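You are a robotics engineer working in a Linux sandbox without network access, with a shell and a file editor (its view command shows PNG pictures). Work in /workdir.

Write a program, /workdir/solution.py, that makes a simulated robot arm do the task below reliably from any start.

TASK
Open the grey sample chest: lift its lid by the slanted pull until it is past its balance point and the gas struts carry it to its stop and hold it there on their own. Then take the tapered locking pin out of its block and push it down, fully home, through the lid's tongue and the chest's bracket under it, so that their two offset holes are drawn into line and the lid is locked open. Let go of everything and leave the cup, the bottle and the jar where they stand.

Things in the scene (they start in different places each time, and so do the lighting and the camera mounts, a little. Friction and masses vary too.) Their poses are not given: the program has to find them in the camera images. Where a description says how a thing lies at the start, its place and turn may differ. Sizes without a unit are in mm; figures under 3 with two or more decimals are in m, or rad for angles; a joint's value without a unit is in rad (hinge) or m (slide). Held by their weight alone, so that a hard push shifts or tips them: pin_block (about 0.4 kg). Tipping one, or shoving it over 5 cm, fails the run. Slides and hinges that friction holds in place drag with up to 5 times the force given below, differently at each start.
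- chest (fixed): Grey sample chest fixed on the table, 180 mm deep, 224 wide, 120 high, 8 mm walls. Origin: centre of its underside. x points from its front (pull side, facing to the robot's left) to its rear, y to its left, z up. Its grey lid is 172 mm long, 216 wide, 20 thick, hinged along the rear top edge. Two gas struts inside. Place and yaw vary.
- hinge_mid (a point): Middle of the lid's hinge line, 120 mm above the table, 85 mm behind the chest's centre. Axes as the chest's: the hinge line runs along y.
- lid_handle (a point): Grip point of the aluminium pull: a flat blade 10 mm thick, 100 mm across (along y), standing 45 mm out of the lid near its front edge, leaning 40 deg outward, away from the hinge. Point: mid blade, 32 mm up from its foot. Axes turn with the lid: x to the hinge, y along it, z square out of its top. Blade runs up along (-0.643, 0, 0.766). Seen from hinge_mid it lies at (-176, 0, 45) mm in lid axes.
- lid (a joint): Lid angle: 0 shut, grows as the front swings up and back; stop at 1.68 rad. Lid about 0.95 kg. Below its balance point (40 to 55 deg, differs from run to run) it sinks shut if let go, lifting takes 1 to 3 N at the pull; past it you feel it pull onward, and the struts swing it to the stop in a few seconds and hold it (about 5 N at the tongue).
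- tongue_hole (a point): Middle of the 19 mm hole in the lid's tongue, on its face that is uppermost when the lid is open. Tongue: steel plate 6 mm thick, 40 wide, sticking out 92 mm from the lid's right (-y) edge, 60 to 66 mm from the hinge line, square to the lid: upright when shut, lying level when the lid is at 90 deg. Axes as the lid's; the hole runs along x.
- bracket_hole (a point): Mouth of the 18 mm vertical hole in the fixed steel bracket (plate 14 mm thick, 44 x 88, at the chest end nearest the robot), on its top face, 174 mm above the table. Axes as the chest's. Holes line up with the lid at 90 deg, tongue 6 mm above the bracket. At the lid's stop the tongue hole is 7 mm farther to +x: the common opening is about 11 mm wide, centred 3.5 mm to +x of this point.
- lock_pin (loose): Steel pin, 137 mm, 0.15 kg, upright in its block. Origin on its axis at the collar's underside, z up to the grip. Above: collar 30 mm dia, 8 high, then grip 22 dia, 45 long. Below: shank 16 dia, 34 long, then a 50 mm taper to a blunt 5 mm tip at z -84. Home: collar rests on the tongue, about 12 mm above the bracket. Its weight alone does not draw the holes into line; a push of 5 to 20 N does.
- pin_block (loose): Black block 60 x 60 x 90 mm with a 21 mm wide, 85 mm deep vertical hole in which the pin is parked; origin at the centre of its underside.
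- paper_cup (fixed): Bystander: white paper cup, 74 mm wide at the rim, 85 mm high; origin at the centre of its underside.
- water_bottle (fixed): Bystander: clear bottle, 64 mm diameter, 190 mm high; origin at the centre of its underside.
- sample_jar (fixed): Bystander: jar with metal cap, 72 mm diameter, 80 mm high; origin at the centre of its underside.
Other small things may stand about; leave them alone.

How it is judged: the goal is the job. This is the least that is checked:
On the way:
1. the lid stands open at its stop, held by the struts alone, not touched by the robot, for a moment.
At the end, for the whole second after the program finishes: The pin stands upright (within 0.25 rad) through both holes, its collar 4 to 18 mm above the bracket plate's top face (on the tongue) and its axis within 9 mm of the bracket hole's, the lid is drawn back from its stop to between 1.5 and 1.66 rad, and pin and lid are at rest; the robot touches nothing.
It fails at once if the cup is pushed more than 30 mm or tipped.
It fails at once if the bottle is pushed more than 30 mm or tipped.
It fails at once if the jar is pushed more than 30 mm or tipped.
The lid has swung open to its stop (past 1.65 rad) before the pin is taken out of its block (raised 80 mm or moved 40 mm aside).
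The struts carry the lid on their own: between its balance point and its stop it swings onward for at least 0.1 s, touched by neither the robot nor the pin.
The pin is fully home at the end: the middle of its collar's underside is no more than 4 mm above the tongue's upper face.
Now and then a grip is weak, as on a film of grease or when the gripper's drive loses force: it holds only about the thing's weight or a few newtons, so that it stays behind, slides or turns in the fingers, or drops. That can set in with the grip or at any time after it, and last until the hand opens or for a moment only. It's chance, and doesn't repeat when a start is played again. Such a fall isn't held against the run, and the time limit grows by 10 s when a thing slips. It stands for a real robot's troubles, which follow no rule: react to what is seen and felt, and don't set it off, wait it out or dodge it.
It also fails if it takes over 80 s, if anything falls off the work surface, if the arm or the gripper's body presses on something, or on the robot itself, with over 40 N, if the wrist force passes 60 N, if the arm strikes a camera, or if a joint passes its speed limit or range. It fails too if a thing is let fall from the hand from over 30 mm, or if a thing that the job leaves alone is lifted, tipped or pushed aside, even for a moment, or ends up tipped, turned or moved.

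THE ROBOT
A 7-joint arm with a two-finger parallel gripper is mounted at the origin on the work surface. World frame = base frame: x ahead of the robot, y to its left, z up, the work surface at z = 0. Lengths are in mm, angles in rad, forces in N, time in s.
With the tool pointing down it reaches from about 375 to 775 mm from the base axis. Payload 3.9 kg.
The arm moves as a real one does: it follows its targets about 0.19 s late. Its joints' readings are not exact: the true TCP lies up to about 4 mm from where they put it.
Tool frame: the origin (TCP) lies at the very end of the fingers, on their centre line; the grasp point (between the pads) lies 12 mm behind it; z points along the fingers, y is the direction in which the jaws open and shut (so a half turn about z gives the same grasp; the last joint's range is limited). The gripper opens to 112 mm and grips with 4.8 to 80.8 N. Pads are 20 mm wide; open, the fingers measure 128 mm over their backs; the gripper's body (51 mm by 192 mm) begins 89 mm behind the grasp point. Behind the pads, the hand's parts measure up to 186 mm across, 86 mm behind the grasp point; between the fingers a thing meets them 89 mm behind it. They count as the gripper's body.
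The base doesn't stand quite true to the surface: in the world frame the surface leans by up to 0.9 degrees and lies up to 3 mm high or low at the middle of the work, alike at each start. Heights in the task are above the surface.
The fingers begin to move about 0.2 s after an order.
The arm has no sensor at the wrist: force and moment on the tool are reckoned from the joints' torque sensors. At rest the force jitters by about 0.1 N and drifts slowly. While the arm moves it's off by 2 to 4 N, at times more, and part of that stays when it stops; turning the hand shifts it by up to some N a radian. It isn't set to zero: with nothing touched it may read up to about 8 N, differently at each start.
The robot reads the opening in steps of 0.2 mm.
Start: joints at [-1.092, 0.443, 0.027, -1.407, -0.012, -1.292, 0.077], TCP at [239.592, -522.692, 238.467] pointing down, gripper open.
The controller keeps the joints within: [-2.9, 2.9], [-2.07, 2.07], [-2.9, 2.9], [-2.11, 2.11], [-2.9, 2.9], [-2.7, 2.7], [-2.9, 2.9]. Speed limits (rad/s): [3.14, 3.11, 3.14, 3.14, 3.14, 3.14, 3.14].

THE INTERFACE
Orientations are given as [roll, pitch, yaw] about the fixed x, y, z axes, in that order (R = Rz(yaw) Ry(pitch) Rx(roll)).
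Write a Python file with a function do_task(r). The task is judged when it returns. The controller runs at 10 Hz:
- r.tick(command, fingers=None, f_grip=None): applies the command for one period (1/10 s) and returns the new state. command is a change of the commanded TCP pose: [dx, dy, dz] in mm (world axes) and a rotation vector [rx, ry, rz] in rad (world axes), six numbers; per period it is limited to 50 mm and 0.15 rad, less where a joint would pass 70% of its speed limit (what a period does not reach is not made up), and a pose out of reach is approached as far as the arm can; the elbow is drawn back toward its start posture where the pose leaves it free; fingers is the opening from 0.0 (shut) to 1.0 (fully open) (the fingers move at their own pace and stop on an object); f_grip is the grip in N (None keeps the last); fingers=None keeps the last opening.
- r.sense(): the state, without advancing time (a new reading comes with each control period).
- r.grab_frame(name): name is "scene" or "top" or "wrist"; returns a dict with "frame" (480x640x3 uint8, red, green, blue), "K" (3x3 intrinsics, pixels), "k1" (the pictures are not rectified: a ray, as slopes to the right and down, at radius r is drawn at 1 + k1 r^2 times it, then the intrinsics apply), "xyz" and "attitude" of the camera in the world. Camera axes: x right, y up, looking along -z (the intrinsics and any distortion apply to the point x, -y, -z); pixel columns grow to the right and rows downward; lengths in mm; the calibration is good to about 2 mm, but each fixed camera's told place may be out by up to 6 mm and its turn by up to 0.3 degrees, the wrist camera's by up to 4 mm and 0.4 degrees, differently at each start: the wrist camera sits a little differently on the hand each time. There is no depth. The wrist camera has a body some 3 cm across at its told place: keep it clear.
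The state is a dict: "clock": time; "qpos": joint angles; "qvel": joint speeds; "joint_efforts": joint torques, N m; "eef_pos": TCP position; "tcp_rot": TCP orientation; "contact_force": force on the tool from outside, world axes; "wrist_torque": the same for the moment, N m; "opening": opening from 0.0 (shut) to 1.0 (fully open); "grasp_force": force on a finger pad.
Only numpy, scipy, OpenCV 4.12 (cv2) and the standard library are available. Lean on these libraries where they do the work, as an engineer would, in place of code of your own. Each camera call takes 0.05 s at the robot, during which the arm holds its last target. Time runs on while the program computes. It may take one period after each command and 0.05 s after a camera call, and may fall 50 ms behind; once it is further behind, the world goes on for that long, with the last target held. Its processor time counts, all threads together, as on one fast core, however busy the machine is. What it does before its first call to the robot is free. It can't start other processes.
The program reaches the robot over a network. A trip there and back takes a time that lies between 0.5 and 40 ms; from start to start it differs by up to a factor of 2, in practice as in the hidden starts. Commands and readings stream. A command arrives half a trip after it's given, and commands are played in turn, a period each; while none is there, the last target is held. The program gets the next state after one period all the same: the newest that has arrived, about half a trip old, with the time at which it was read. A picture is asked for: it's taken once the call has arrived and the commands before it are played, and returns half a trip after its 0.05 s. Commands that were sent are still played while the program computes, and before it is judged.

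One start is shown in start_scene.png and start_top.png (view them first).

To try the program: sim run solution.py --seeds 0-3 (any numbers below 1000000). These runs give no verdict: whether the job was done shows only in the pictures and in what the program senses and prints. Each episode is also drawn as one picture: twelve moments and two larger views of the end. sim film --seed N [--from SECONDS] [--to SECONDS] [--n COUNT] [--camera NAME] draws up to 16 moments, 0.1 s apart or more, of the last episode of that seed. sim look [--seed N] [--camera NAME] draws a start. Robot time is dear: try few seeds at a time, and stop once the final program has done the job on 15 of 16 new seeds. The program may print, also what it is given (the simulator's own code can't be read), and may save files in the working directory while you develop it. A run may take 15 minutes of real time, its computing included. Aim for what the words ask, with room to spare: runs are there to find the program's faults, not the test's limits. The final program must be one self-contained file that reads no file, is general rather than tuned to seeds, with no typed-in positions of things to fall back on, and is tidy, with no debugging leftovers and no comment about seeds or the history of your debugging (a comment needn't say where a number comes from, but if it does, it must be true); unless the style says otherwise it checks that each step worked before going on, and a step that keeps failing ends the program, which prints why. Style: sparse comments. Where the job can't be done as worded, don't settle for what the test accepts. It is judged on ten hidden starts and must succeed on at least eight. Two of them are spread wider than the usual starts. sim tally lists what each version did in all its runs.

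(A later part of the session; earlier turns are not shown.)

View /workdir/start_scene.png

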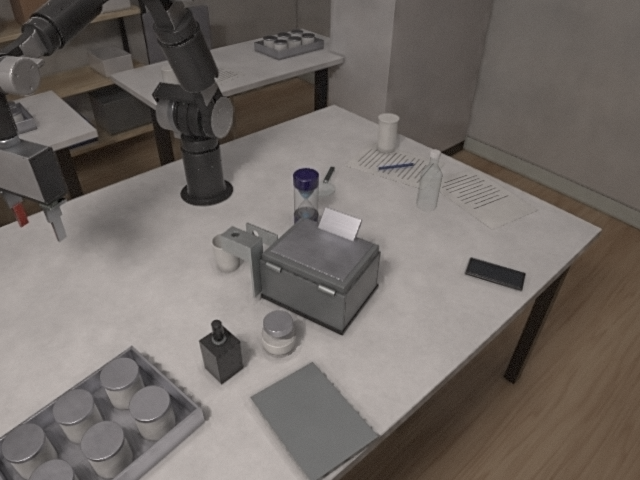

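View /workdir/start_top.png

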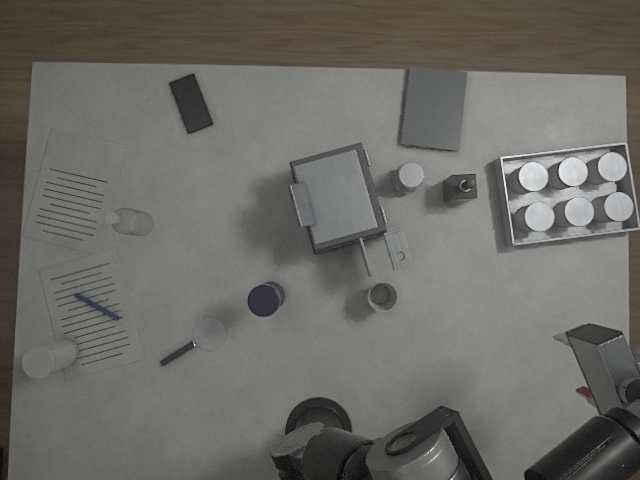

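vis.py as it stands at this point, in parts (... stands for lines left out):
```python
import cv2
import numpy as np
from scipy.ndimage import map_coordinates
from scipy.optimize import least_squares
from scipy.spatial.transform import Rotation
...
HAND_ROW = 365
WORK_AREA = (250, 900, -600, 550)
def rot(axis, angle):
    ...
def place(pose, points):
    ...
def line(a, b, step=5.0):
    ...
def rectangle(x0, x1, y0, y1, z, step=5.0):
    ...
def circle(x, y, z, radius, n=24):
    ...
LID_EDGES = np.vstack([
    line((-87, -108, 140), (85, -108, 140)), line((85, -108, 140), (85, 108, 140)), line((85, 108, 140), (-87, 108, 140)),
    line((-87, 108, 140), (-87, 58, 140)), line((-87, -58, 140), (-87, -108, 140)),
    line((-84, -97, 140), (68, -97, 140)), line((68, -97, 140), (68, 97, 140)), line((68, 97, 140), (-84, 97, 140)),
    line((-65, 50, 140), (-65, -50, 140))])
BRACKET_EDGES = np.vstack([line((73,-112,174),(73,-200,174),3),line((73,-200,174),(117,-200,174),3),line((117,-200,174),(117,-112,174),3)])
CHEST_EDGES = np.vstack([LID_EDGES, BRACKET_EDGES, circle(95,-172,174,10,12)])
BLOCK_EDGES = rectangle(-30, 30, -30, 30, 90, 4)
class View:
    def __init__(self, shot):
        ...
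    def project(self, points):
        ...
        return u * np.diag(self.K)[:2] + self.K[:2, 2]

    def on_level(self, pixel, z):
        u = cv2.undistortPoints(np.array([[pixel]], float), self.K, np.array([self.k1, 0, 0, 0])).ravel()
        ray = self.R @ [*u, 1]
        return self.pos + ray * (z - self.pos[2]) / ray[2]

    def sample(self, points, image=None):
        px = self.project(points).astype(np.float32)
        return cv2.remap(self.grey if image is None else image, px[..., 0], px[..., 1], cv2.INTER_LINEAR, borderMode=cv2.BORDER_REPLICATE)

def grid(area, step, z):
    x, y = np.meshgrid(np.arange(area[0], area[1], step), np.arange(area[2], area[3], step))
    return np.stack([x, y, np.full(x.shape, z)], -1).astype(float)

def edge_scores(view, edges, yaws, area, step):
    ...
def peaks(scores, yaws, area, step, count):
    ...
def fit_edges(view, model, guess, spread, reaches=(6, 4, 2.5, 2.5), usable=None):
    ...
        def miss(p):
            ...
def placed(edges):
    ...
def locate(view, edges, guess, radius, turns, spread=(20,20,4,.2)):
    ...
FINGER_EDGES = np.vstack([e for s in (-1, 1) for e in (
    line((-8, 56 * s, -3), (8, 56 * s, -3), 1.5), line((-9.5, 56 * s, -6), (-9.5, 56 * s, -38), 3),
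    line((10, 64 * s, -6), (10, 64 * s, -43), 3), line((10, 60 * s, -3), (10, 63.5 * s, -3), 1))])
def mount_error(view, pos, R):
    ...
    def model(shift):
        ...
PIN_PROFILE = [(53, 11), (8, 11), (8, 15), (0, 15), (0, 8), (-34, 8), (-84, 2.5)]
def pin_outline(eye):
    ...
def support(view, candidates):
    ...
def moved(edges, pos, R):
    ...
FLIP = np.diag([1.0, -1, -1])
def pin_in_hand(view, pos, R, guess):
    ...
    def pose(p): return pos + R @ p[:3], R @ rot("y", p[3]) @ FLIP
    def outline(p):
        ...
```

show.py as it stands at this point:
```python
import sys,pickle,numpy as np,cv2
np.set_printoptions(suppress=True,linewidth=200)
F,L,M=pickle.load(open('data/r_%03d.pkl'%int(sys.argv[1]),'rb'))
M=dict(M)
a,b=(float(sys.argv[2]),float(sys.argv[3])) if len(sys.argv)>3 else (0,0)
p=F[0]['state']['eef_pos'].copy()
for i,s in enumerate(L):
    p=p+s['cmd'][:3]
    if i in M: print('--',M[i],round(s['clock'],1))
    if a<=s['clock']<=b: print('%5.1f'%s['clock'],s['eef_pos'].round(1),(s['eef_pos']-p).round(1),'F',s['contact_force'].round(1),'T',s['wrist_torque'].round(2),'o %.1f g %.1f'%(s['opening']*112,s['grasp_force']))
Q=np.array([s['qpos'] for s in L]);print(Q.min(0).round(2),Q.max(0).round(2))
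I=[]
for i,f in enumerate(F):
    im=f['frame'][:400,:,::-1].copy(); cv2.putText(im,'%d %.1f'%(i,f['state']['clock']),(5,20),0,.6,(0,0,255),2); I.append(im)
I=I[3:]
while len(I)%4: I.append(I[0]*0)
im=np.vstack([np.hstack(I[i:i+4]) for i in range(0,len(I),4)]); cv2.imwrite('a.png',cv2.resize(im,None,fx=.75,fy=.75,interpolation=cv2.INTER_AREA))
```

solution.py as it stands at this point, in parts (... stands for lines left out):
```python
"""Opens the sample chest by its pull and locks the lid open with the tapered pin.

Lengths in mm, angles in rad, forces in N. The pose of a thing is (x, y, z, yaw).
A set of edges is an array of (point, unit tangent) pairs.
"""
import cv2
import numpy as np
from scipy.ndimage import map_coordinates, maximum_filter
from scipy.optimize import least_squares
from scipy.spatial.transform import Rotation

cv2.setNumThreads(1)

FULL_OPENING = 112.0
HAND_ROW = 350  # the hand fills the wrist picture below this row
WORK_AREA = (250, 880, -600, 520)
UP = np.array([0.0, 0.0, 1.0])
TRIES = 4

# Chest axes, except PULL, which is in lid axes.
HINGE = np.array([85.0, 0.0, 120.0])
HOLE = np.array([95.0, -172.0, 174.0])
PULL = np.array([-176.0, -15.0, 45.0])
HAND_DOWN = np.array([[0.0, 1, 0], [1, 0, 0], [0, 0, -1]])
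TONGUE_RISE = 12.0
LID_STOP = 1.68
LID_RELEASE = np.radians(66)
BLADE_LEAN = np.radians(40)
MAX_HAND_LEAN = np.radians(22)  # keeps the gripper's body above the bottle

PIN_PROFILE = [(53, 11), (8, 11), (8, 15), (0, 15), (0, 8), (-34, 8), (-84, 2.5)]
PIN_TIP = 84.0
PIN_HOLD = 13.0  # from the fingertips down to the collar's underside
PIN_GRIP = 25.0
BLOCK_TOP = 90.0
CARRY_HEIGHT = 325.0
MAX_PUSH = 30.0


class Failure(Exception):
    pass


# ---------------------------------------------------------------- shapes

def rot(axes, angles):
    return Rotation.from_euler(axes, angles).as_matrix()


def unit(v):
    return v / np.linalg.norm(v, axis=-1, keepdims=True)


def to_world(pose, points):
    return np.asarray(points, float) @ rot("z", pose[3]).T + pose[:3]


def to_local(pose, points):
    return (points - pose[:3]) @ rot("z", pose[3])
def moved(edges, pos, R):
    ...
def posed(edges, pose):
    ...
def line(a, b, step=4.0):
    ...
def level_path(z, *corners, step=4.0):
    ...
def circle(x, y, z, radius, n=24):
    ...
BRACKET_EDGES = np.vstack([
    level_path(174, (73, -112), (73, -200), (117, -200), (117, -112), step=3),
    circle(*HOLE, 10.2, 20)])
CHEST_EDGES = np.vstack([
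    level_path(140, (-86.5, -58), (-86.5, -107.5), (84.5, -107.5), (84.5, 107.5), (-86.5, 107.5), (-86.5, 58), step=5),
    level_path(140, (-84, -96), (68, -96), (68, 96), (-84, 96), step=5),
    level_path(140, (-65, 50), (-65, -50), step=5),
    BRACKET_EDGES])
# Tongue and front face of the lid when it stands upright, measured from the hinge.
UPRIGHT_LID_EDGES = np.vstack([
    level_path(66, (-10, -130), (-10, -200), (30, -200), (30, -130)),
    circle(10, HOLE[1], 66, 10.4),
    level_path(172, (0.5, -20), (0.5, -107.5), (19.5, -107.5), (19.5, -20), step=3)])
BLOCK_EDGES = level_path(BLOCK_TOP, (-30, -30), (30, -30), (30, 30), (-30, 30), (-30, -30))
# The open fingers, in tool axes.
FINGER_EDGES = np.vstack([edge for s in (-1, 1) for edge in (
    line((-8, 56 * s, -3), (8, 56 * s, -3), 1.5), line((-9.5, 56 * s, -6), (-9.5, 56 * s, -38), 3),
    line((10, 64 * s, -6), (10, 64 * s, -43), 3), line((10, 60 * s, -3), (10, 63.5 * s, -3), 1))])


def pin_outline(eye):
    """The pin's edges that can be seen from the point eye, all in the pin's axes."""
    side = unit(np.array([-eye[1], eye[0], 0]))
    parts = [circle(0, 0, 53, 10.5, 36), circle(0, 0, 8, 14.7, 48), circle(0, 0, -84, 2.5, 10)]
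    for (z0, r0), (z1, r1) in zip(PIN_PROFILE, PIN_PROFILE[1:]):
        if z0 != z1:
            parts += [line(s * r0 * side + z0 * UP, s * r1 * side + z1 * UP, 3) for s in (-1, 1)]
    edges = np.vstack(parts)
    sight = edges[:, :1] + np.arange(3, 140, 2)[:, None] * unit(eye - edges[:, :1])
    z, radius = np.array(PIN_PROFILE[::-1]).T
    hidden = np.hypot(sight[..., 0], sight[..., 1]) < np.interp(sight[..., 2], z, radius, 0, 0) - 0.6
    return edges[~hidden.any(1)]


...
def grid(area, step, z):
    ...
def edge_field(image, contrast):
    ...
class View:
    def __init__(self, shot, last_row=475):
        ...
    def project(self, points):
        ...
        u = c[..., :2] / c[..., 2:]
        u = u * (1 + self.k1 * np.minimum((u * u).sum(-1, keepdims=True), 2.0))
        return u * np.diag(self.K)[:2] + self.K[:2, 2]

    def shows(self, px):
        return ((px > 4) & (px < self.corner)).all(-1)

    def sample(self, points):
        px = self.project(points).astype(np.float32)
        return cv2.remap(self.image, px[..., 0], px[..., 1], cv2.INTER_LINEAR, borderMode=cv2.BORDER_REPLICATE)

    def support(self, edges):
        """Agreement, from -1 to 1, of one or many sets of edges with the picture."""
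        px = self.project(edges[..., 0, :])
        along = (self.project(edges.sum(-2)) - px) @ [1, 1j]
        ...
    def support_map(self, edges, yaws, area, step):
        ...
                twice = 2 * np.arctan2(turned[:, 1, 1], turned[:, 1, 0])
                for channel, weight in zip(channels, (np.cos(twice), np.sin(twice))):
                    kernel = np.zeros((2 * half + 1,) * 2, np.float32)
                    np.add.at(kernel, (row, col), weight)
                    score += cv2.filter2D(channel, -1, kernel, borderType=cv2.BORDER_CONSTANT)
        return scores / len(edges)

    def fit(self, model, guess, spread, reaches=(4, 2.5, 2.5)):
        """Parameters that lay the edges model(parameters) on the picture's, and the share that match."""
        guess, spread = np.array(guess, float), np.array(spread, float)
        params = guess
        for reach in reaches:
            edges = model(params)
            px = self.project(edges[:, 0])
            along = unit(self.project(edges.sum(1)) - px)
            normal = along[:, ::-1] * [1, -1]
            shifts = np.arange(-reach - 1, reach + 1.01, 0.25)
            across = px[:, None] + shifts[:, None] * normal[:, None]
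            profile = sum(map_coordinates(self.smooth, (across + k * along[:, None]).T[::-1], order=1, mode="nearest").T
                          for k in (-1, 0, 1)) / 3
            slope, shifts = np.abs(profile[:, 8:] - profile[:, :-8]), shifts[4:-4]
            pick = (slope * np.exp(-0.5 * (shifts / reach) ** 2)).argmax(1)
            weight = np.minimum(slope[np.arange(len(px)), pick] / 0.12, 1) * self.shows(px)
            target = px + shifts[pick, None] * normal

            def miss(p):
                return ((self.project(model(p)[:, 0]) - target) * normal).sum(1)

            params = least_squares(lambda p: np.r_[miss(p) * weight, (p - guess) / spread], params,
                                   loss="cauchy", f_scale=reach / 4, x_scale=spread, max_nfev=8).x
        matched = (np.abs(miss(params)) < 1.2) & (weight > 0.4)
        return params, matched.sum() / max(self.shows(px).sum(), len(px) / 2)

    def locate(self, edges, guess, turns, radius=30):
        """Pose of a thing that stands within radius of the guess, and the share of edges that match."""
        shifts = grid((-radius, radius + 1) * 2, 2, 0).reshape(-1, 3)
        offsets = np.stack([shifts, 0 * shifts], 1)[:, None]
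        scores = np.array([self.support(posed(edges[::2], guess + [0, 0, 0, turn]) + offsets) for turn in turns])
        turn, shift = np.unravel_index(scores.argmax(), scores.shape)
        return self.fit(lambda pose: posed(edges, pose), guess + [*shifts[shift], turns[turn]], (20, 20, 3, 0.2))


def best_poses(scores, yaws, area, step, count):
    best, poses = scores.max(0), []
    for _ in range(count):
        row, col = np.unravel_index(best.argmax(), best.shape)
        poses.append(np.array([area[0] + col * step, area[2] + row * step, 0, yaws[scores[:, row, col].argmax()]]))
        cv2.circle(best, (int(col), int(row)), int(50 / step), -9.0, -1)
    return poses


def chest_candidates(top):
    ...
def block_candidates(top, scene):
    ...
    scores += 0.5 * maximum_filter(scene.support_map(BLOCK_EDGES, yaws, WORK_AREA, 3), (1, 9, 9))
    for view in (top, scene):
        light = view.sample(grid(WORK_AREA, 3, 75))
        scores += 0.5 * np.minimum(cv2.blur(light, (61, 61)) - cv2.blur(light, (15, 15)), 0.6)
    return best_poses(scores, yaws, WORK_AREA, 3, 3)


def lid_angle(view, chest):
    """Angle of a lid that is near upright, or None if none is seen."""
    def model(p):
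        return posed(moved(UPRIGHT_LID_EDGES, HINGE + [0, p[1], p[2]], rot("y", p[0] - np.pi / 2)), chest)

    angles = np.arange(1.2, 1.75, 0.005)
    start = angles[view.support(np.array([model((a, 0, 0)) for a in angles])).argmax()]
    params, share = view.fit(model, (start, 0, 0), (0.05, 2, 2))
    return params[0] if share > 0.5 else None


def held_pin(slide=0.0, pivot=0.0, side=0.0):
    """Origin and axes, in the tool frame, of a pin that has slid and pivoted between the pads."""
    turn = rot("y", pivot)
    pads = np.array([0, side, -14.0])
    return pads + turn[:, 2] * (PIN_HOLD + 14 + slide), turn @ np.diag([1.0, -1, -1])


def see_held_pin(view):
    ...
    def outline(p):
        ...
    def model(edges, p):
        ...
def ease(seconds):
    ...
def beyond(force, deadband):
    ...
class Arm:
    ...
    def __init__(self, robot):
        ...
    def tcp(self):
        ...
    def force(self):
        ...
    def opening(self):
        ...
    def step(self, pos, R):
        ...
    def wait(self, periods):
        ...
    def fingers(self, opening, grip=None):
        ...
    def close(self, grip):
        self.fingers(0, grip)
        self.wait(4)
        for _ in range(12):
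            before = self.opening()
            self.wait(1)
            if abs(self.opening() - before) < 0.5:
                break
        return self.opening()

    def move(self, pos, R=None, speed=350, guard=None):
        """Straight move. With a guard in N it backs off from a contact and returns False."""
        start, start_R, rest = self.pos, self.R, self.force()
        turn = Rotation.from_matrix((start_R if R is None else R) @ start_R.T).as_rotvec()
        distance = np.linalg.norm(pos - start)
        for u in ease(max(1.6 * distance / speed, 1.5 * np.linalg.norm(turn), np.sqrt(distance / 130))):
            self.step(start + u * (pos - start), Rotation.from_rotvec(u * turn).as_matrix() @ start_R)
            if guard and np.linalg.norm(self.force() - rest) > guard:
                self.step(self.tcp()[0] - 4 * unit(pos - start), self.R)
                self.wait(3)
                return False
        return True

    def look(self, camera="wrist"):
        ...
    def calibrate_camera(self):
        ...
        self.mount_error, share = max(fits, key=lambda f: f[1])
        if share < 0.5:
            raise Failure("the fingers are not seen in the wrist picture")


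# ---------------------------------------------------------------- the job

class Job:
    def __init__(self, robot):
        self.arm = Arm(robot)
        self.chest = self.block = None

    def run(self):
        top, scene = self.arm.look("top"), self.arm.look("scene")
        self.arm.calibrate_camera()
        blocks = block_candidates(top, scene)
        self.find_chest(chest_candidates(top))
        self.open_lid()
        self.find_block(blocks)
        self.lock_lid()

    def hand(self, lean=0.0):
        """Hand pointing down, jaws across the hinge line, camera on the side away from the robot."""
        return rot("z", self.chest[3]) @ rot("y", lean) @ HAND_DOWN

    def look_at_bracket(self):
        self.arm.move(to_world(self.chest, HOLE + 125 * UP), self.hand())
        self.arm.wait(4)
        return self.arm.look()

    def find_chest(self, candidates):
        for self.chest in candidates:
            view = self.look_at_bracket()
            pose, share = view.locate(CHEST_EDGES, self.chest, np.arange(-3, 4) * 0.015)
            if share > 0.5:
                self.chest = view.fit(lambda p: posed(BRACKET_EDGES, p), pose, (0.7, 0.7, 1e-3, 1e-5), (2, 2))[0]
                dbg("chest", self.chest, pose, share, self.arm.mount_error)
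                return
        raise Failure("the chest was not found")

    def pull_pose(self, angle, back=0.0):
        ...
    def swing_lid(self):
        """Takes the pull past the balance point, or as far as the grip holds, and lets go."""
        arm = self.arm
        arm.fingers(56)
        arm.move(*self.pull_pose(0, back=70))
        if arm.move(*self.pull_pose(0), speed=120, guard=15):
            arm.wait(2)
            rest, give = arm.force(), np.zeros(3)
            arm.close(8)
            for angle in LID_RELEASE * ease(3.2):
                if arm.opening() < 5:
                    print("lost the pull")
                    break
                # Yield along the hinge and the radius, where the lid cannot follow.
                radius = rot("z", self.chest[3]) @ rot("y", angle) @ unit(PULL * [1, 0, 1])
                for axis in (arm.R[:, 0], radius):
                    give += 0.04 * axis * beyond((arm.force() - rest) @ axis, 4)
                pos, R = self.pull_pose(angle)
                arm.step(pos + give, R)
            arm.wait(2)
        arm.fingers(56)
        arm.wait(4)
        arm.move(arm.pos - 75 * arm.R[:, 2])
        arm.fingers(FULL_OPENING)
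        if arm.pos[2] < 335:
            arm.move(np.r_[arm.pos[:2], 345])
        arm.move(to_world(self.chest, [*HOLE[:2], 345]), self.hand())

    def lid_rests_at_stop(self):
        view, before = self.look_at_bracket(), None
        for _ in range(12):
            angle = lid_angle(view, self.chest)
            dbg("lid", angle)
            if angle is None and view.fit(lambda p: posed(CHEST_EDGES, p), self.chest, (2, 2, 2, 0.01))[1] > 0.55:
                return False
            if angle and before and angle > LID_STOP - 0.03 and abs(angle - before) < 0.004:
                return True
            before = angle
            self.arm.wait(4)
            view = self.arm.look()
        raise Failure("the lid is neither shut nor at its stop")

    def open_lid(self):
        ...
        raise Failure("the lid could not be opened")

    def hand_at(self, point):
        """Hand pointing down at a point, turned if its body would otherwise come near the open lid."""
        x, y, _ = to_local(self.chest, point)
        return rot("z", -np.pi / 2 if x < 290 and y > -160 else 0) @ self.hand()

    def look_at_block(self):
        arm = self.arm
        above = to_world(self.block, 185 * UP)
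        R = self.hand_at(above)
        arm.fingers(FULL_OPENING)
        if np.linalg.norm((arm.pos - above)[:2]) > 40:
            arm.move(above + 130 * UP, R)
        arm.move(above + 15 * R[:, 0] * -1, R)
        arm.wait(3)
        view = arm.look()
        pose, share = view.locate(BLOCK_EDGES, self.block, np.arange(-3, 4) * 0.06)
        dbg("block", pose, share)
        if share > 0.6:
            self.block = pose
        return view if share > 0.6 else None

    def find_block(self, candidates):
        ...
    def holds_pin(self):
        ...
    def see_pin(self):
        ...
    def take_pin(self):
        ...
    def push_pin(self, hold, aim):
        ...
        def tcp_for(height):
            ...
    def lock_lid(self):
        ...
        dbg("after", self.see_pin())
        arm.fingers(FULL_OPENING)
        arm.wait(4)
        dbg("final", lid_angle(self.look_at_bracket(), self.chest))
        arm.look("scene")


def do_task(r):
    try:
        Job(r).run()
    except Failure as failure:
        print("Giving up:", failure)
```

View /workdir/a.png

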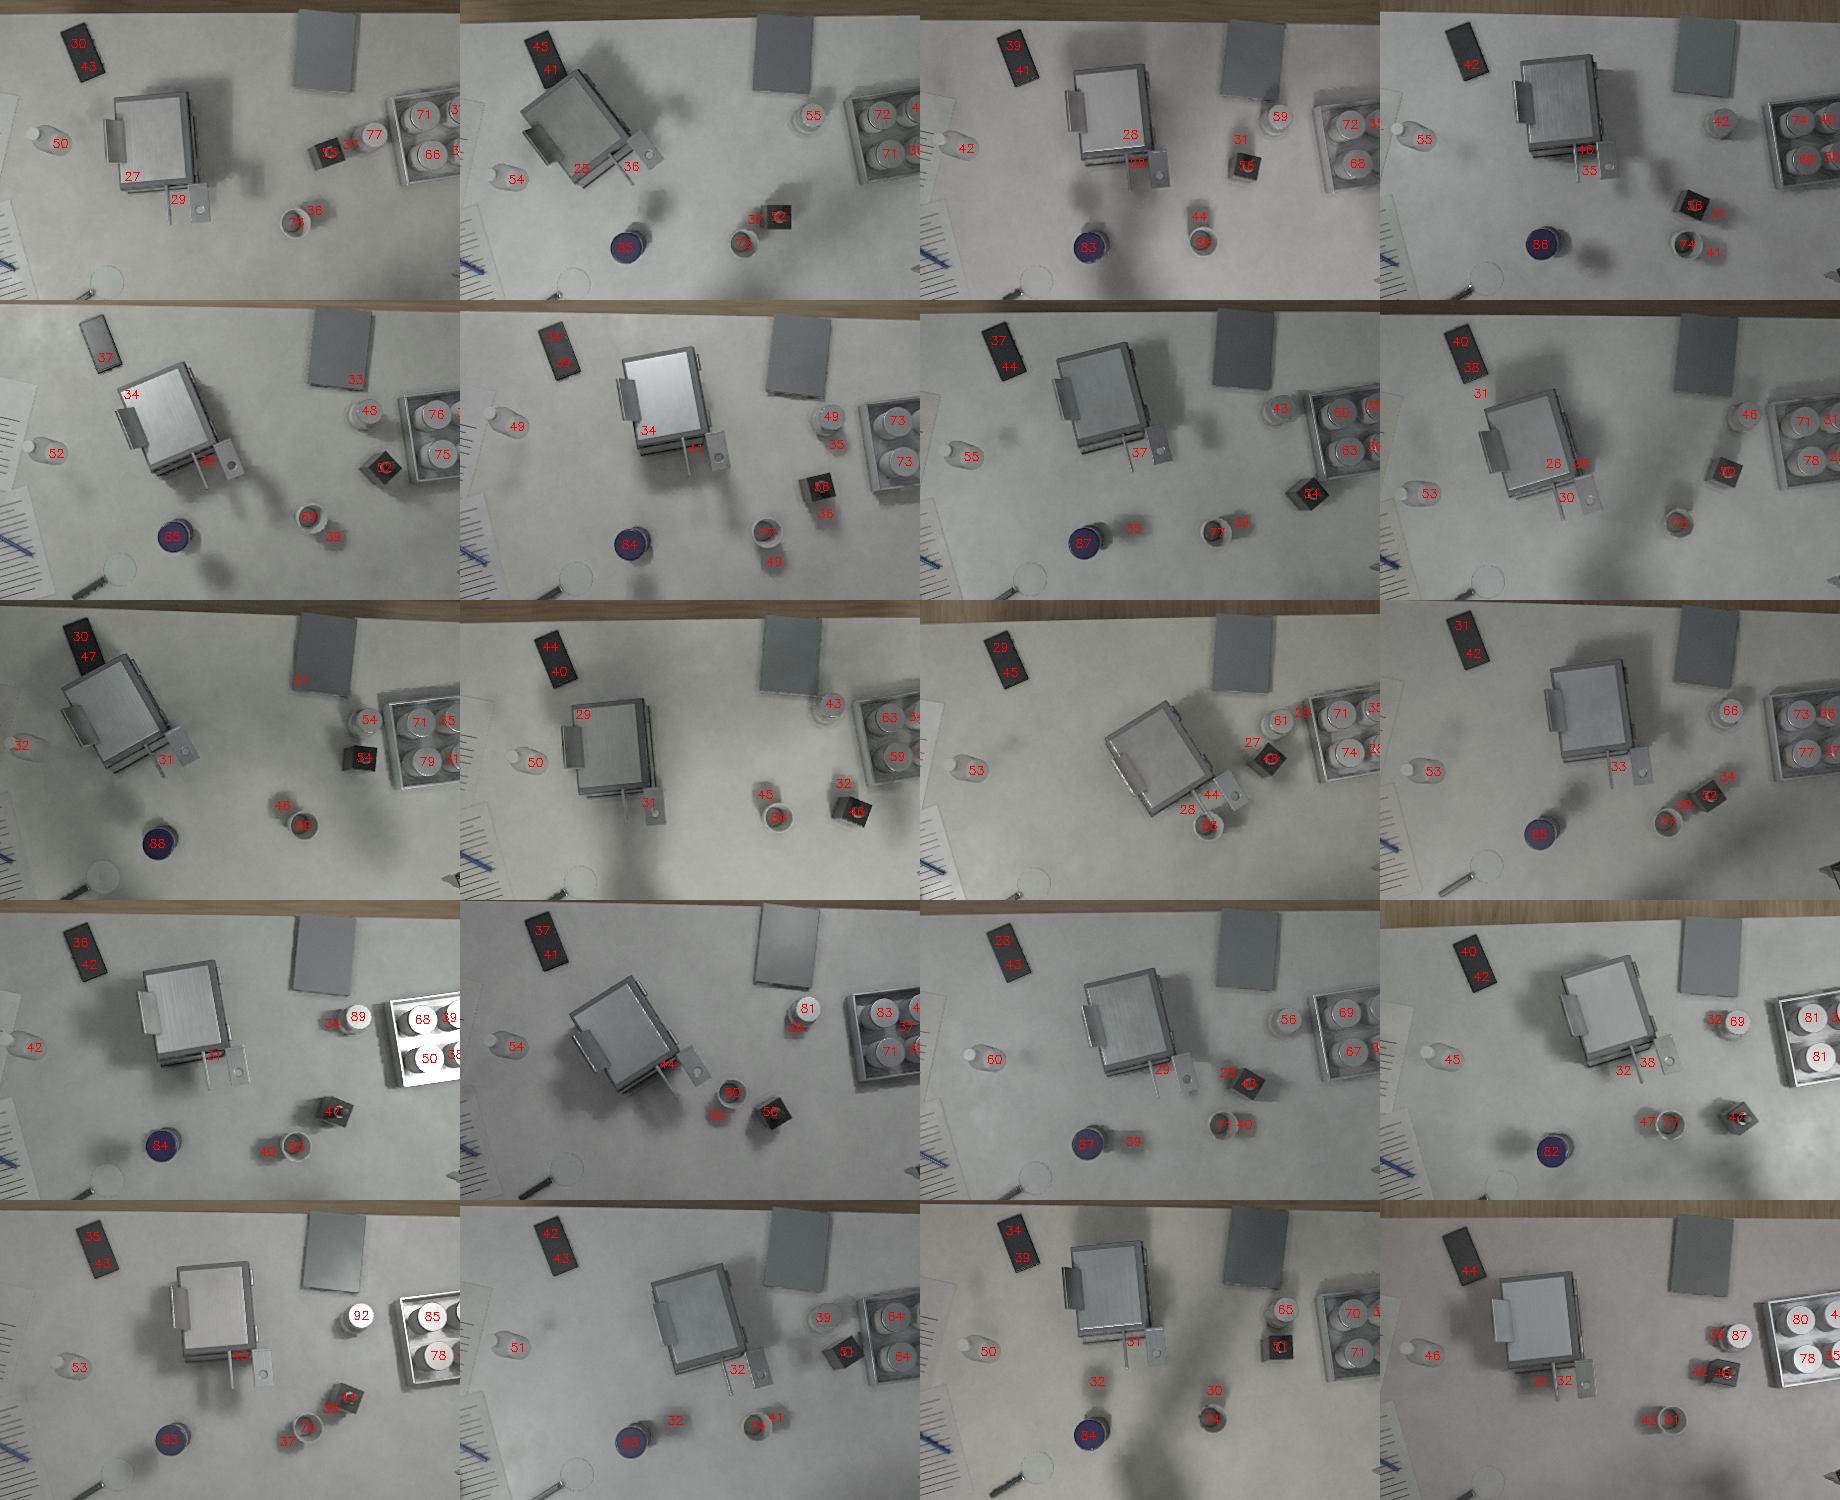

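```bash
cd /workdir; python3 - <<'E'
s=open('solution.py').read()
def rep(a,b):
    global s
    assert s.count(a)==1,(s.count(a),a); s=s.replace(a,b)
def between(a,b,new):
    global s
    i=s.index(a); j=s.index(b,i); s=s[:i]+new+s[j:]

rep('''HOLE = np.array([95.0, -172.0, 174.0])
''','''HOLE = np.array([95.0, -172.0, 174.0])
''')
between('PIN_PROFILE =','class Failure','''PIN_PROFILE = [(53, 11), (8, 11), (8, 15), (0, 15), (0, 8), (-34, 8), (-84, 2.5)]  # (z, radius)
PIN_TIP = 84.0
PIN_HOLD = 13.0  # from the fingertips down to the collar's underside
PIN_GRIP = 25.0
TIP_ENTERED = 62.0  # with the collar this far over the tongue, the tip is well into the bracket
BLOCK_TOP = 90.0
CARRY_HEIGHT = 325.0
SAFE_HEIGHT = 345.0  # the fingers pass over the open lid
MAX_PUSH = 30.0


''')
rep('''def to_world(''','''def heading(yaw):
    return np.array([np.cos(yaw), np.sin(yaw), 0.0])


def to_world(''')
rep('''# The open fingers, in tool axes.''','''LYING_PIN_EDGES = np.vstack([
    level_path(13, (-84, -2.5), (-34, -8), (0, -8), (0, -15), (8, -15), (8, -11), (53, -11),
               (53, 11), (8, 11), (8, 15), (0, 15), (0, 8), (-34, 8), (-84, 2.5), step=3)])
# The open fingers, in tool axes.''')
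rep('''

def pin_outline''','''# Boxes as (lowest corner, highest corner): the open chest in its axes, the half-open hand in tool axes.
CHEST_BOXES = [((-90, -112, 0), (95, 112, 120)), ((85, -108, 120), (125, 108, 295)),
               ((105, -50, 265), (165, 50, 305)), ((73, -200, 130), (122, -112, 188)), ((73, -118, 0), (117, -112, 130))]
HAND_BOXES = [((-10, -29, -45), (10, 29, 0)), ((-14, -40, -98), (14, 40, -45)), ((-26, -96, -200), (26, 96, -98)),
              ((0, -20, -215), (92, 20, -170)), ((-45, -45, -380), (45, 45, -200))]


def box_points(low, high, step=12):
    axes = [np.linspace(a, b, int((b - a) / step) + 2) for a, b in zip(low, high)]
    points = np.stack(np.meshgrid(*axes), -1).reshape(-1, 3)
    return points[((points == low) | (points == high)).any(1)]


def hand_clearance(points, pos, R):
    """Least distance from points to the hand while it comes straight down to pos."""
    points = points[np.linalg.norm((points - pos)[:, :2], axis=1) < 220]
    local = (points - pos - np.arange(0, 300, 30)[:, None, None] * UP) @ R
    return min(np.linalg.norm(local - np.clip(local, low, high), axis=-1).min(initial=99) for low, high in HAND_BOXES)


def pin_outline''')
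between('    def fit(self, model','    def locate(','''    def matcher(self, edges, reach):
        """Finds the picture's edge beside each given one: returns miss(edges) in pixels, and weights."""
        px = self.project(edges[:, 0])
        along = unit(self.project(edges.sum(1)) - px)
        normal = along[:, ::-1] * [1, -1]
        shifts = np.arange(-reach - 1, reach + 1.01, 0.25)
        across = px[:, None] + shifts[:, None] * normal[:, None]
        profile = sum(map_coordinates(self.smooth, (across + k * along[:, None]).T[::-1], order=1, mode="nearest").T
                      for k in (-1, 0, 1)) / 3
        slope, shifts = np.abs(profile[:, 8:] - profile[:, :-8]), shifts[4:-4]
        pick = (slope * np.exp(-0.5 * (shifts / reach) ** 2)).argmax(1)
        weight = np.minimum(slope[np.arange(len(px)), pick] / 0.12, 1)
        target, seen = px + shifts[pick, None] * normal, self.shows(px)
        return lambda e: ((self.project(e[:, 0]) - target) * normal).sum(1)[seen], weight[seen]

    def fit(self, model, guess, spread, reaches=(4, 2.5, 2.5)):
        return fit([(self, model)], guess, spread, reaches)

''')
rep('''def best_poses(scores, yaws, area, step, count):
    best, poses = scores.max(0), []
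    for _ in range(count):
        row, col = np.unravel_index(best.argmax(), best.shape)
''','''def fit(sights, guess, spread, reaches=(4, 2.5, 2.5)):
    """Parameters that lay model(parameters) on the picture's edges for each (view, model), and the share that match."""
    guess, spread = np.array(guess, float), np.array(spread, float)
    params = guess
    for reach in reaches:
        matchers = [view.matcher(model(params), reach) for view, model in sights]
        weight = np.concatenate([w for _, w in matchers])

        def miss(p):
            return np.concatenate([distance(model(p)) for (distance, _), (_, model) in zip(matchers, sights)])

        params = least_squares(lambda p: np.r_[miss(p) * weight, (p - guess) / spread], params,
                               loss="cauchy", f_scale=reach / 4, x_scale=spread, max_nfev=8).x
    matched = (np.abs(miss(params)) < 1.2) & (weight > 0.4)
    return params, matched.sum() / max(len(weight), sum(len(model(params)) for _, model in sights) / 2)


def best_poses(scores, yaws, area, step, count, least=-1.0):
    best, poses = scores.max(0), []
    while len(poses) < count and best.max() > least:
        row, col = np.unravel_index(best.argmax(), best.shape)
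''')
rep("int(50 / step), -9.0","int(65 / step), -9.0")
rep('''def lid_angle(''','''def fallen_pin_candidates(before, now, chest):
    """Pin shapes with a dark grip that have appeared in the top picture, away from the chest."""
    area, step, yaws = (280, 800, -560, 350), 2.5, np.radians(np.arange(0, 360, 5))
    scores = now.support_map(LYING_PIN_EDGES, yaws, area, step)
    scores -= 0.7 * np.maximum(before.support_map(LYING_PIN_EDGES, yaws, area, step), 0)
    table = grid(area, step, 13)
    change = before.sample(table) - now.sample(table)
    darker = np.clip(cv2.blur(change, (5, 5)) - cv2.blur(change, (31, 31)), 0, 0.5)
    for score, yaw in zip(scores, yaws):
        score += shift_image(darker, -30 / step * heading(yaw)[1::-1], order=0)
    outline = now.project(to_world(chest, np.vstack([box_points(*box, step=300) for box in CHEST_BOXES[:3]])))
    hidden = cv2.fillConvexPoly(np.zeros_like(now.image), cv2.convexHull(outline.astype(np.int32)), 1)
    scores[:, now.sample(table, hidden) > 0] = -1
    return best_poses(scores, yaws, area, step, 2, least=0.5)


def round_things(top):
    """Points on the walls of the cup, the jars and their like."""
    scores = np.max([top.support_map(circle(0, 0, 83, r, 48), [0], WORK_AREA, 2) for r in range(31, 40, 2)], 0)
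    wall = np.vstack([circle(0, 0, z, 37)[:, 0] for z in range(5, 86, 20)])
    return [to_world(pose, wall) for pose in best_poses(scores, [0], WORK_AREA, 2, 14, least=0.37)]


def lid_angle(''')
rep("from scipy.ndimage import map_coordinates, maximum_filter","from scipy.ndimage import map_coordinates, maximum_filter, shift as shift_image")
rep('''    def sample(self, points):
        px = self.project(points).astype(np.float32)
        return cv2.remap(self.image, px[..., 0]''','''    def sample(self, points, image=None):
        px = self.project(points).astype(np.float32)
        image = self.image if image is None else image
        return cv2.remap(image, px[..., 0]''')
rep('''def held_pin(''','''def pin_model(view, pin_pose, params):
    """The pin's outline in a view as a function of the parameters of pin_pose, for values near params."""
    origin, axes = pin_pose(params)
    edges = pin_outline((view.pos - origin) @ axes)
    return lambda p: moved(edges, *pin_pose(p))


def lying_pin(p):
    """Origin and axes of a pin at p[:3] whose grip points along yaw p[3] and rises by p[4]."""
    return p[:3], rot("yz", [np.pi / 2 - p[4], p[3]])


def see_lying_pin(views, pose):
    fits = []
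    for rise in (-0.09, 0.0, 0.14):  # resting on the grip, on the collar, on the tip
        start = np.r_[pose[:2], 16, pose[3], rise]
        fits.append(fit([(v, pin_model(v, lying_pin, start)) for v in views], start, (5, 5, 2, 0.1, 0.05)))
    return max(fits, key=lambda f: f[1])


def see_pin_in_holes(view, chest):
    """(height of the collar over the tongue, lean along x, lean along y) of a pin in the holes, or None."""
    def pin_pose(p):
        axes = rot("z", chest[3]) @ rot("yx", [p[1], -p[2]])
        return to_world(chest, HOLE + [1.5 + p[3], p[4], 3]) + (p[0] + TONGUE_RISE - 3) * axes[:, 2], axes

    scored, heights = [], np.arange(-2, 56, 3.0)
    for leans in itertools.product(np.arange(-0.05, 0.6, 0.05), np.arange(-0.24, 0.25, 0.06)):
        origin, axes = pin_pose((0, *leans, 0, 0))
        edges = pin_outline((view.pos - origin) @ axes)
        edges = edges[edges[:, 0, 2] >= 0]
        scores = view.support(np.array([moved(edges, origin + h * axes[:, 2], axes) for h in heights]))
        scored.append((scores.max(), (heights[scores.argmax()], *leans, 0, 0), edges))
    score, start, edges = max(scored, key=lambda s: s[0])
    params, share = view.fit(lambda p: moved(edges, *pin_pose(p)), start, (4, 0.05, 0.05, 1.5, 1.5), (3, 2))
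    dbg("standing", params, score, share)
    return params[:3] if score > 0.4 else None


def held_pin(''')
rep("import cv2\n","import itertools\n\nimport cv2\n")
rep("1.5 * np.linalg.norm(turn)","1.25 * np.linalg.norm(turn)")
rep('''    def move(self, pos''','''    def open(self, opening=FULL_OPENING):
        self.fingers(opening)
        self.wait(5)

    def rise(self, height):
        if self.pos[2] < height - 10:
            self.move(np.r_[self.pos[:2], height])

    def creep(self, direction, distance, limit):
        """Advances slowly until a contact of limit N; returns whether there was one."""
        rest = self.force()
        for _ in range(int(distance / 1.2)):
            self.step(self.pos + 1.2 * direction, self.R)
            if (rest - self.force()) @ direction > limit:
                self.step(self.pos + ((self.tcp()[0] - self.pos) @ direction - 2) * direction, self.R)
                self.wait(2)
                return True
        return False

    def move(self, pos''')
between('class Job:','    def hand(self','''class Job:
    def __init__(self, robot):
        self.arm = Arm(robot)
        self.start_pose = self.arm.tcp()
        self.start_top, scene = self.arm.look("top"), self.arm.look("scene")
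        self.arm.calibrate_camera()
        self.blocks = block_candidates(self.start_top, scene)
        self.chest = self.block = self.stop_angle = None
        self.pressed_home = False
        self.aim = 0.0

    def run(self):
        self.find_chest()
        self.open_lid()
        step = self.fetch_from_block
        for _ in range(9):
            step = step()
            if step is None:
                print("The lid is locked open.")
                return
        raise Failure("the pin could not be brought home")

''')
rep('''    def find_chest(self, candidates):
        for self.chest in candidates:''','''    def find_chest(self):
        for self.chest in chest_candidates(self.start_top):''')
rep('''        arm.fingers(56)
        arm.wait(4)
        arm.move(arm.pos - 75 * arm.R[:, 2])
        arm.fingers(FULL_OPENING)
        if arm.pos[2] < 335:
            arm.move(np.r_[arm.pos[:2], 345])
        arm.move(to_world(self.chest, [*HOLE[:2], 345]), self.hand())''','''        arm.open(56)
        arm.move(arm.pos - 75 * arm.R[:, 2])
        arm.fingers(FULL_OPENING)
        arm.rise(SAFE_HEIGHT)
        arm.move(to_world(self.chest, [*HOLE[:2], SAFE_HEIGHT]), self.hand())''')
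rep("        for _ in range(12):\n            angle","        for _ in range(20):\n            angle")
rep('''abs(angle - before) < 0.004:
''','''abs(angle - before) < 0.005:
                self.stop_angle = angle
''')
between('    def look_at_block','def do_task','''    def find_block(self):
        arm = self.arm
        arm.fingers(FULL_OPENING)
        for guess in self.blocks:
            above = to_world(guess, 185 * UP)
            R = self.hand_at(above)
            if np.linalg.norm((arm.pos - above)[:2]) > 40:
                arm.rise(300)
                arm.move(above + 130 * UP, R)
            arm.move(above - 15 * R[:, 0], R)
            arm.wait(3)
            self.block, share = arm.look().locate(BLOCK_EDGES, guess, np.arange(-3, 4) * 0.06)
            dbg("block", self.block, share)
            if share > 0.65:
                self.blocks = [self.block]
                return
        raise Failure("the pin's block was not found")

    def holds_pin(self):
        return 17 < self.arm.opening() < 26

    def see_pin(self):
        return see_held_pin(self.arm.look())

    # Each of the steps below returns the one that is to follow, or None when the job is done.

    def fetch_from_block(self):
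        arm = self.arm
        self.find_block()
        grip = to_world(self.block, (BLOCK_TOP + PIN_HOLD) * UP)
        arm.fingers(50)
        arm.move(grip + 55 * UP)
        if not arm.move(grip, speed=80, guard=12):
            print("the fingers met something on the way to the pin")
            return self.fetch_from_block
        arm.wait(3)
        if arm.close(PIN_GRIP) < 10:
            print("the pin is not in its block")
            return self.fetch_from_table
        gripped = self.see_pin()
        arm.move(grip + 45 * UP)
        arm.wait(1)
        slide = self.see_pin()[0]
        dbg("gripped", gripped, slide)
        if not self.holds_pin() or slide > max(gripped[0], 2) + 5:
            print("the pin slid in the fingers")
            if self.holds_pin():
                arm.move(grip + (slide + 4) * UP, speed=50, guard=10)
            arm.open()
            return self.fetch_from_block
        arm.rise(CARRY_HEIGHT)
        if not self.holds_pin():
            print("the pin fell over its block")
            return self.fetch_from_block
        x, y, _ = to_local(self.chest, arm.pos)
        if y > -120:
            arm.move(to_world(self.chest, [x, HOLE[1], CARRY_HEIGHT]))
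        arm.move(to_world(self.chest, [HOLE[0] + 3.5, HOLE[1], CARRY_HEIGHT]), self.hand())
        return self.push_home(PIN_TIP + 9)

    def push_home(self, height):
        """Sets the held pin upright with its collar at a height over the tongue, and pushes it down."""
        arm = self.arm
        arm.wait(1)
        hold = self.see_pin()
        dbg("hold", hold, arm.opening())
        origin, _ = held_pin(*hold)
        R = self.hand() @ rot("y", -hold[1])

        def tcp_for(h):
            # The common opening moves toward the bracket hole's centre as the taper draws the lid in.
            across = np.interp(h, [25, 60], [1.0, 3.5 + self.aim])
            return to_world(self.chest, HOLE + [across, 0, TONGUE_RISE + h]) - R @ origin

        def lag():
            return arm.tcp()[0][2] - arm.pos[2]

        if self.holds_pin():
            rest, give, pressing = arm.force(), np.zeros(3), 0
            if arm.move(tcp_for(height), R, guard=20):
                arm.wait(2)
                if height > PIN_TIP:
                    rest = arm.force()
                while height > -14 - hold[0] and pressing < 3 and self.holds_pin():
                    felt = arm.force() - rest
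                    limit = 12 if height > TIP_ENTERED else MAX_PUSH
                    pace = np.interp(height, [8, 14, 55, TIP_ENTERED], [0.7, 1.8, 1.8, 1.3])
                    if felt[2] > limit:
                        height += np.clip(lag() - 0.08 * limit, 0, 2.5)
                    else:
                        height -= pace * np.interp(felt[2], [4, limit], [1, 0.25])
                    pressing += felt[2] > 0.8 * limit
                    give[:2] += 0.04 * beyond(felt[:2], 4)
                    arm.step(tcp_for(height) + give, R)
                arm.step(arm.pos + lag() * UP, R)
        if self.holds_pin():
            view = arm.look()
            collar = view.tool[0] + view.tool[1] @ held_pin(*see_held_pin(view))[0]
            height = to_local(self.chest, collar)[2] - HOLE[2] - TONGUE_RISE
            dbg("push", height, give, pressing)
            self.pressed_home = pressing >= 3 and height < 6
            if height > TIP_ENTERED:
                return self.aim_again(height)
        else:
            print("the pin is lost from the fingers")
        arm.open()
        return self.check_holes

    def aim_again(self, height):
        """The tip stood on the tongue, which lies to the rear of the opening, or on the bracket."""
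        print("the tip missed the opening")
        self.aim += 2.5 if height > PIN_TIP - 6 else -2.5
        self.arm.move(self.arm.pos + 25 * UP)
        return lambda: self.push_home(PIN_TIP + 9)

    def check_holes(self):
        arm = self.arm
        arm.rise(300)
        view = self.look_at_bracket()
        angle, pin = lid_angle(view, self.chest), see_pin_in_holes(view, self.chest)
        dbg("final", angle)
        if self.pressed_home and angle and 1.5 < angle < self.stop_angle - 0.025:
            return None
        self.pressed_home = False
        if pin is None:
            print("the pin is not in the holes")
            return self.fetch_from_table
        print("the pin is in the holes but not home")
        height, lean, sway = pin
        axis = rot("z", self.chest[3]) @ rot("yx", [lean, -sway])[:, 2]
        grip = to_world(self.chest, HOLE + [1.5, 0, 3]) + (height + TONGUE_RISE - 3 + PIN_HOLD + 3) * axis
        R = self.hand(lean)
        arm.fingers(56)
        arm.move(grip - 55 * R[:, 2], R)
        if arm.move(grip, speed=80, guard=10):
            arm.wait(2)
            arm.close(PIN_GRIP)
            return self.push_home(height + 2)
        return self.check_holes

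    def fetch_from_table(self):
        """Finds the fallen pin and stands it in its block again."""
        arm = self.arm
        arm.fingers(FULL_OPENING)
        arm.rise(300)
        arm.move(self.start_pose[0] + 60 * UP, self.start_pose[1], speed=450)
        arm.wait(2)
        top = arm.look("top")
        was, now = (view.locate(BLOCK_EDGES, self.block, np.arange(-6, 7) * 0.13, 44)[0] for view in (self.start_top, top))
        self.block = np.r_[self.block[:2] + (now - was)[:2], self.block[2], now[3]]
        self.blocks = [self.block]
        for guess in fallen_pin_candidates(self.start_top, top, self.chest):
            # Of the two equal grasps, the one that turns the last joint least.
            side = -1 if heading(guess[3]) @ guess[:3] < 0 else 1
            R = self.hand_along(guess[3], side)
            away = np.sign(R[:, 1] @ (guess - self.chest)[:3]) * R[:, 1]
            arm.move(guess[:3] + 90 * away - 20 * R[:, 0] + SAFE_HEIGHT * UP, R, speed=450)
            arm.wait(3)
            view = arm.look()
            pose, share = view.locate(LYING_PIN_EDGES, guess, np.arange(-4, 5) * 0.03)
            dbg("lying", guess, pose, share)
            if share > 0.45:
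                hold = self.pick_up(view, pose, side, self.obstacles((pose - guess)[:3] * [1, 1, 0]))
                return self.park(*hold, side) if hold else self.fetch_from_table
        raise Failure("the fallen pin was not found")

    @staticmethod
    def hand_along(yaw, side, lean=0.0):
        """Hand over a lying pin, leaning toward its grip; the camera is on the grip's side (1) or the tip's (-1)."""
        return rot("yz", [lean, yaw]) @ np.diag([side, -side, -1.0])

    def obstacles(self, top_camera_error):
        things = [wall + top_camera_error for wall in round_things(self.start_top)]
        things = [wall for wall in things if np.linalg.norm((wall.mean(0) - self.block[:3])[:2]) > 50]
        things += [to_world(self.chest, box_points(*box)) for box in CHEST_BOXES]
        return np.vstack([*things, to_world(self.block, box_points((-30, -30, 0), (30, 30, BLOCK_TOP)))])

    def pick_up(self, far_view, pose, side, obstacles):
        """Grips the lying pin and lifts it; returns its origin and axis in the tool frame, or None."""
        arm = self.arm

        def grasp(p, spot, lean):
            return np.r_[p[:2], 0] + spot * heading(p[3]) + 5 * UP, self.hand_along(p[3], side, lean)

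        options = [(spot, lean) for lean in (0.35, 0.2) for spot in (30, 22, 40)]
        room = [min(hand_clearance(obstacles, *grasp(pose, *option)), 8) for option in options]
        dbg("room", np.array(room))
        if max(room) < 2:
            raise Failure("the fallen pin lies too close to other things to be gripped")
        choice = options[int(np.argmax(room))]
        pos, R = grasp(pose, *choice)
        arm.fingers(42)
        arm.move(np.r_[pos[:2], SAFE_HEIGHT - 20], R)
        if not arm.move(pos + 140 * UP, guard=15):
            return None
        arm.wait(3)
        pin, share = see_lying_pin([far_view, arm.look()], pose)
        dbg("lying2", pin, share)
        pos, R = grasp(pin, *choice)
        arm.move(pos + 100 * UP, R)
        if not arm.move(pos + 13 * UP, speed=120, guard=12):
            return None
        arm.wait(2)
        arm.creep(-UP, 22, 7)
        arm.close(40)
        pos, R = arm.tcp()
        origin, axes = lying_pin(pin)
        dbg("picked", pos, arm.opening())
        if not self.holds_pin():
            arm.open(42)
        arm.rise(SAFE_HEIGHT)
        in_plane = np.array([1, 0, 1])
        return ((origin - pos) @ R * in_plane, unit(axes[:, 2] @ R * in_plane)) if self.holds_pin() else None

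    def park(self, origin, axis, side):
        """Swings the hand sideways until the pin hangs upright, and lowers it into the block."""
        arm = self.arm
        yaw = np.arctan2(self.block[1], self.block[0]) + np.pi / 2
        R = self.hand_along(yaw, side, -np.arctan2(side * axis[0], -axis[2]))
        arm.move(to_world(self.block, SAFE_HEIGHT * UP), self.hand_along(yaw - 0.8 * side, side))
        for offset in (0, 7, -7):
            seat = to_world(self.block, BLOCK_TOP * UP) + offset * heading(yaw) - R @ origin
            arm.move(seat + (PIN_TIP + 25) * UP, R)
            arm.move(seat + (PIN_TIP + 7) * UP)
            arm.wait(3)
            if not self.holds_pin():
                return self.fetch_from_table
            if not arm.creep(-UP, 20, 7):
                arm.move(seat + 8 * UP - 0.5 * offset * heading(yaw), speed=70, guard=10)
                arm.wait(1)
                arm.open(56)
                arm.move(arm.pos - 50 * R[:, 2] + 50 * UP)
                above = to_world(self.block, 260 * UP)
                arm.move(above, self.hand_at(above))
                return self.fetch_from_block
        raise Failure("the pin could not be stood in its block")


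''')
open('solution.py','w').write(s)
E
cat > t8.py <<'E'
import solution
from solution import *
import pickle,time
solution.dbg=print
np.set_printoptions(suppress=True,precision=3)
CH={4:[633.66,256.953,0.258,-0.917],3:[681.653,99.438,0.873,-1.442],2:[626.947,161.152,0.449,-1.139],1:[668.471,91.856,-0.847,-1.435],5:[695.99,92.338,1.267,-1.324],7:[588.16,165.601,0.368,-1.262],6:[691.268,67.745,-0.6,-1.349]}
for n in CH:
    F,L,M=pickle.load(open('data/r_%03d.pkl'%n,'rb'));ch=np.array(CH[n])
    s=F[2]['state'];v=View(F[2],350);pos,R=s['eef_pos'],rot('xyz',s['tcp_rot'])
    d=max([v.fit(lambda shift: moved(FINGER_EDGES, pos - R @ shift, R), (x, y, 0), (6, 6, 4), (5, 3, 2)) for x in (-3, 0, 3) for y in (-3, 0, 3)],key=lambda f:f[1])[0]
    def V(i):
        v=View(F[i],350);v.pos+=rot('xyz',F[i]['state']['tcp_rot'])@d;return v
    print(n,'empty',end=' ');t=time.process_time();see_pin_in_holes(V(5),ch);print(time.process_time()-t)
    if n<6: print('  pin',end=' ');see_pin_in_holes(V(-2 if n<5 else -4),ch)
    else:
        t=time.process_time();c=fallen_pin_candidates(View(F[0]),View(F[-2]),ch);print(c,time.process_time()-t)
        p,q=V(-3).locate(LYING_PIN_EDGES,c[0],np.arange(-4,5)*.03);print(p,q,see_lying_pin([V(-3),V(-4)],p))
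E
python3 t8.py
```

```text
4 empty standing [ 3.214 -0.024 -0.015  0.076  2.609] 0.3408715058173085 0.6153846153846154
0.20352523500000008
  pin standing [-2.12   0.149  0.032  1.145 -1.056] 0.5238188487643717 0.8252427184466019
3 empty standing [ 4.767 -0.012  0.032 -0.406 -0.306] 0.2762162325510484 0.4854368932038835
0.31144569700000013
  pin standing [-4.771  0.086  0.034 -0.452 -1.975] 0.4663081055227614 0.883495145631068
2 empty standing [0.617 0.047 0.196 0.129 2.781] 0.26632993427374685 0.37894736842105264
0.3169528289999999
  pin standing [-7.24   0.09  -0.009  1.415 -0.649] 0.5453347467954927 0.7961165048543689
1 empty standing [-4.983  0.042  0.187  0.628  2.094] 0.30107598307624234 0.4105263157894737
0.2497886920000001
  pin standing [-2.967  0.112  0.021 -0.296 -1.019] 0.5319137996227693 0.8269230769230769
5 empty standing [-0.321 -0.035 -0.116 -0.153  4.349] 0.3214881837396041 0.6826923076923077
0.24445217600000024
  pin standing [24.131  0.399 -0.016  5.628 -2.714] 0.6475048577437403 0.9238095238095239
7 empty standing [-26.66    0.083   0.228   0.869  -1.948] 0.2595206711176448 0.449438202247191
0.176848412
[array([ 477.5  , -217.5  ,    0.   ,    4.712]), array([ 482.5  , -282.5  ,    0.   ,    1.658])] 1.1893450790000006
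[ 472.379 -220.828  -28.117    4.734] 0.8349514563106796 (array([ 474.949, -224.439,   20.499,    4.802,    0.1  ]), np.float64(0.3908450704225352))
6 empty standing [-50.557   0.149   0.194   2.91   -1.671] 0.2783523808169856 0.6
0.17424492700000016
[array([ 600.   , -210.   ,    0.   ,    6.196]), array([ 665.   , -207.5  ,    0.   ,    3.229])] 1.1519820330000003
[ 601.031 -202.705   -1.899    6.171] 0.8155339805825242 (array([ 599.635, -202.498,   13.117,    6.166,   -0.073]), np.float64(0.5886524822695035))
```

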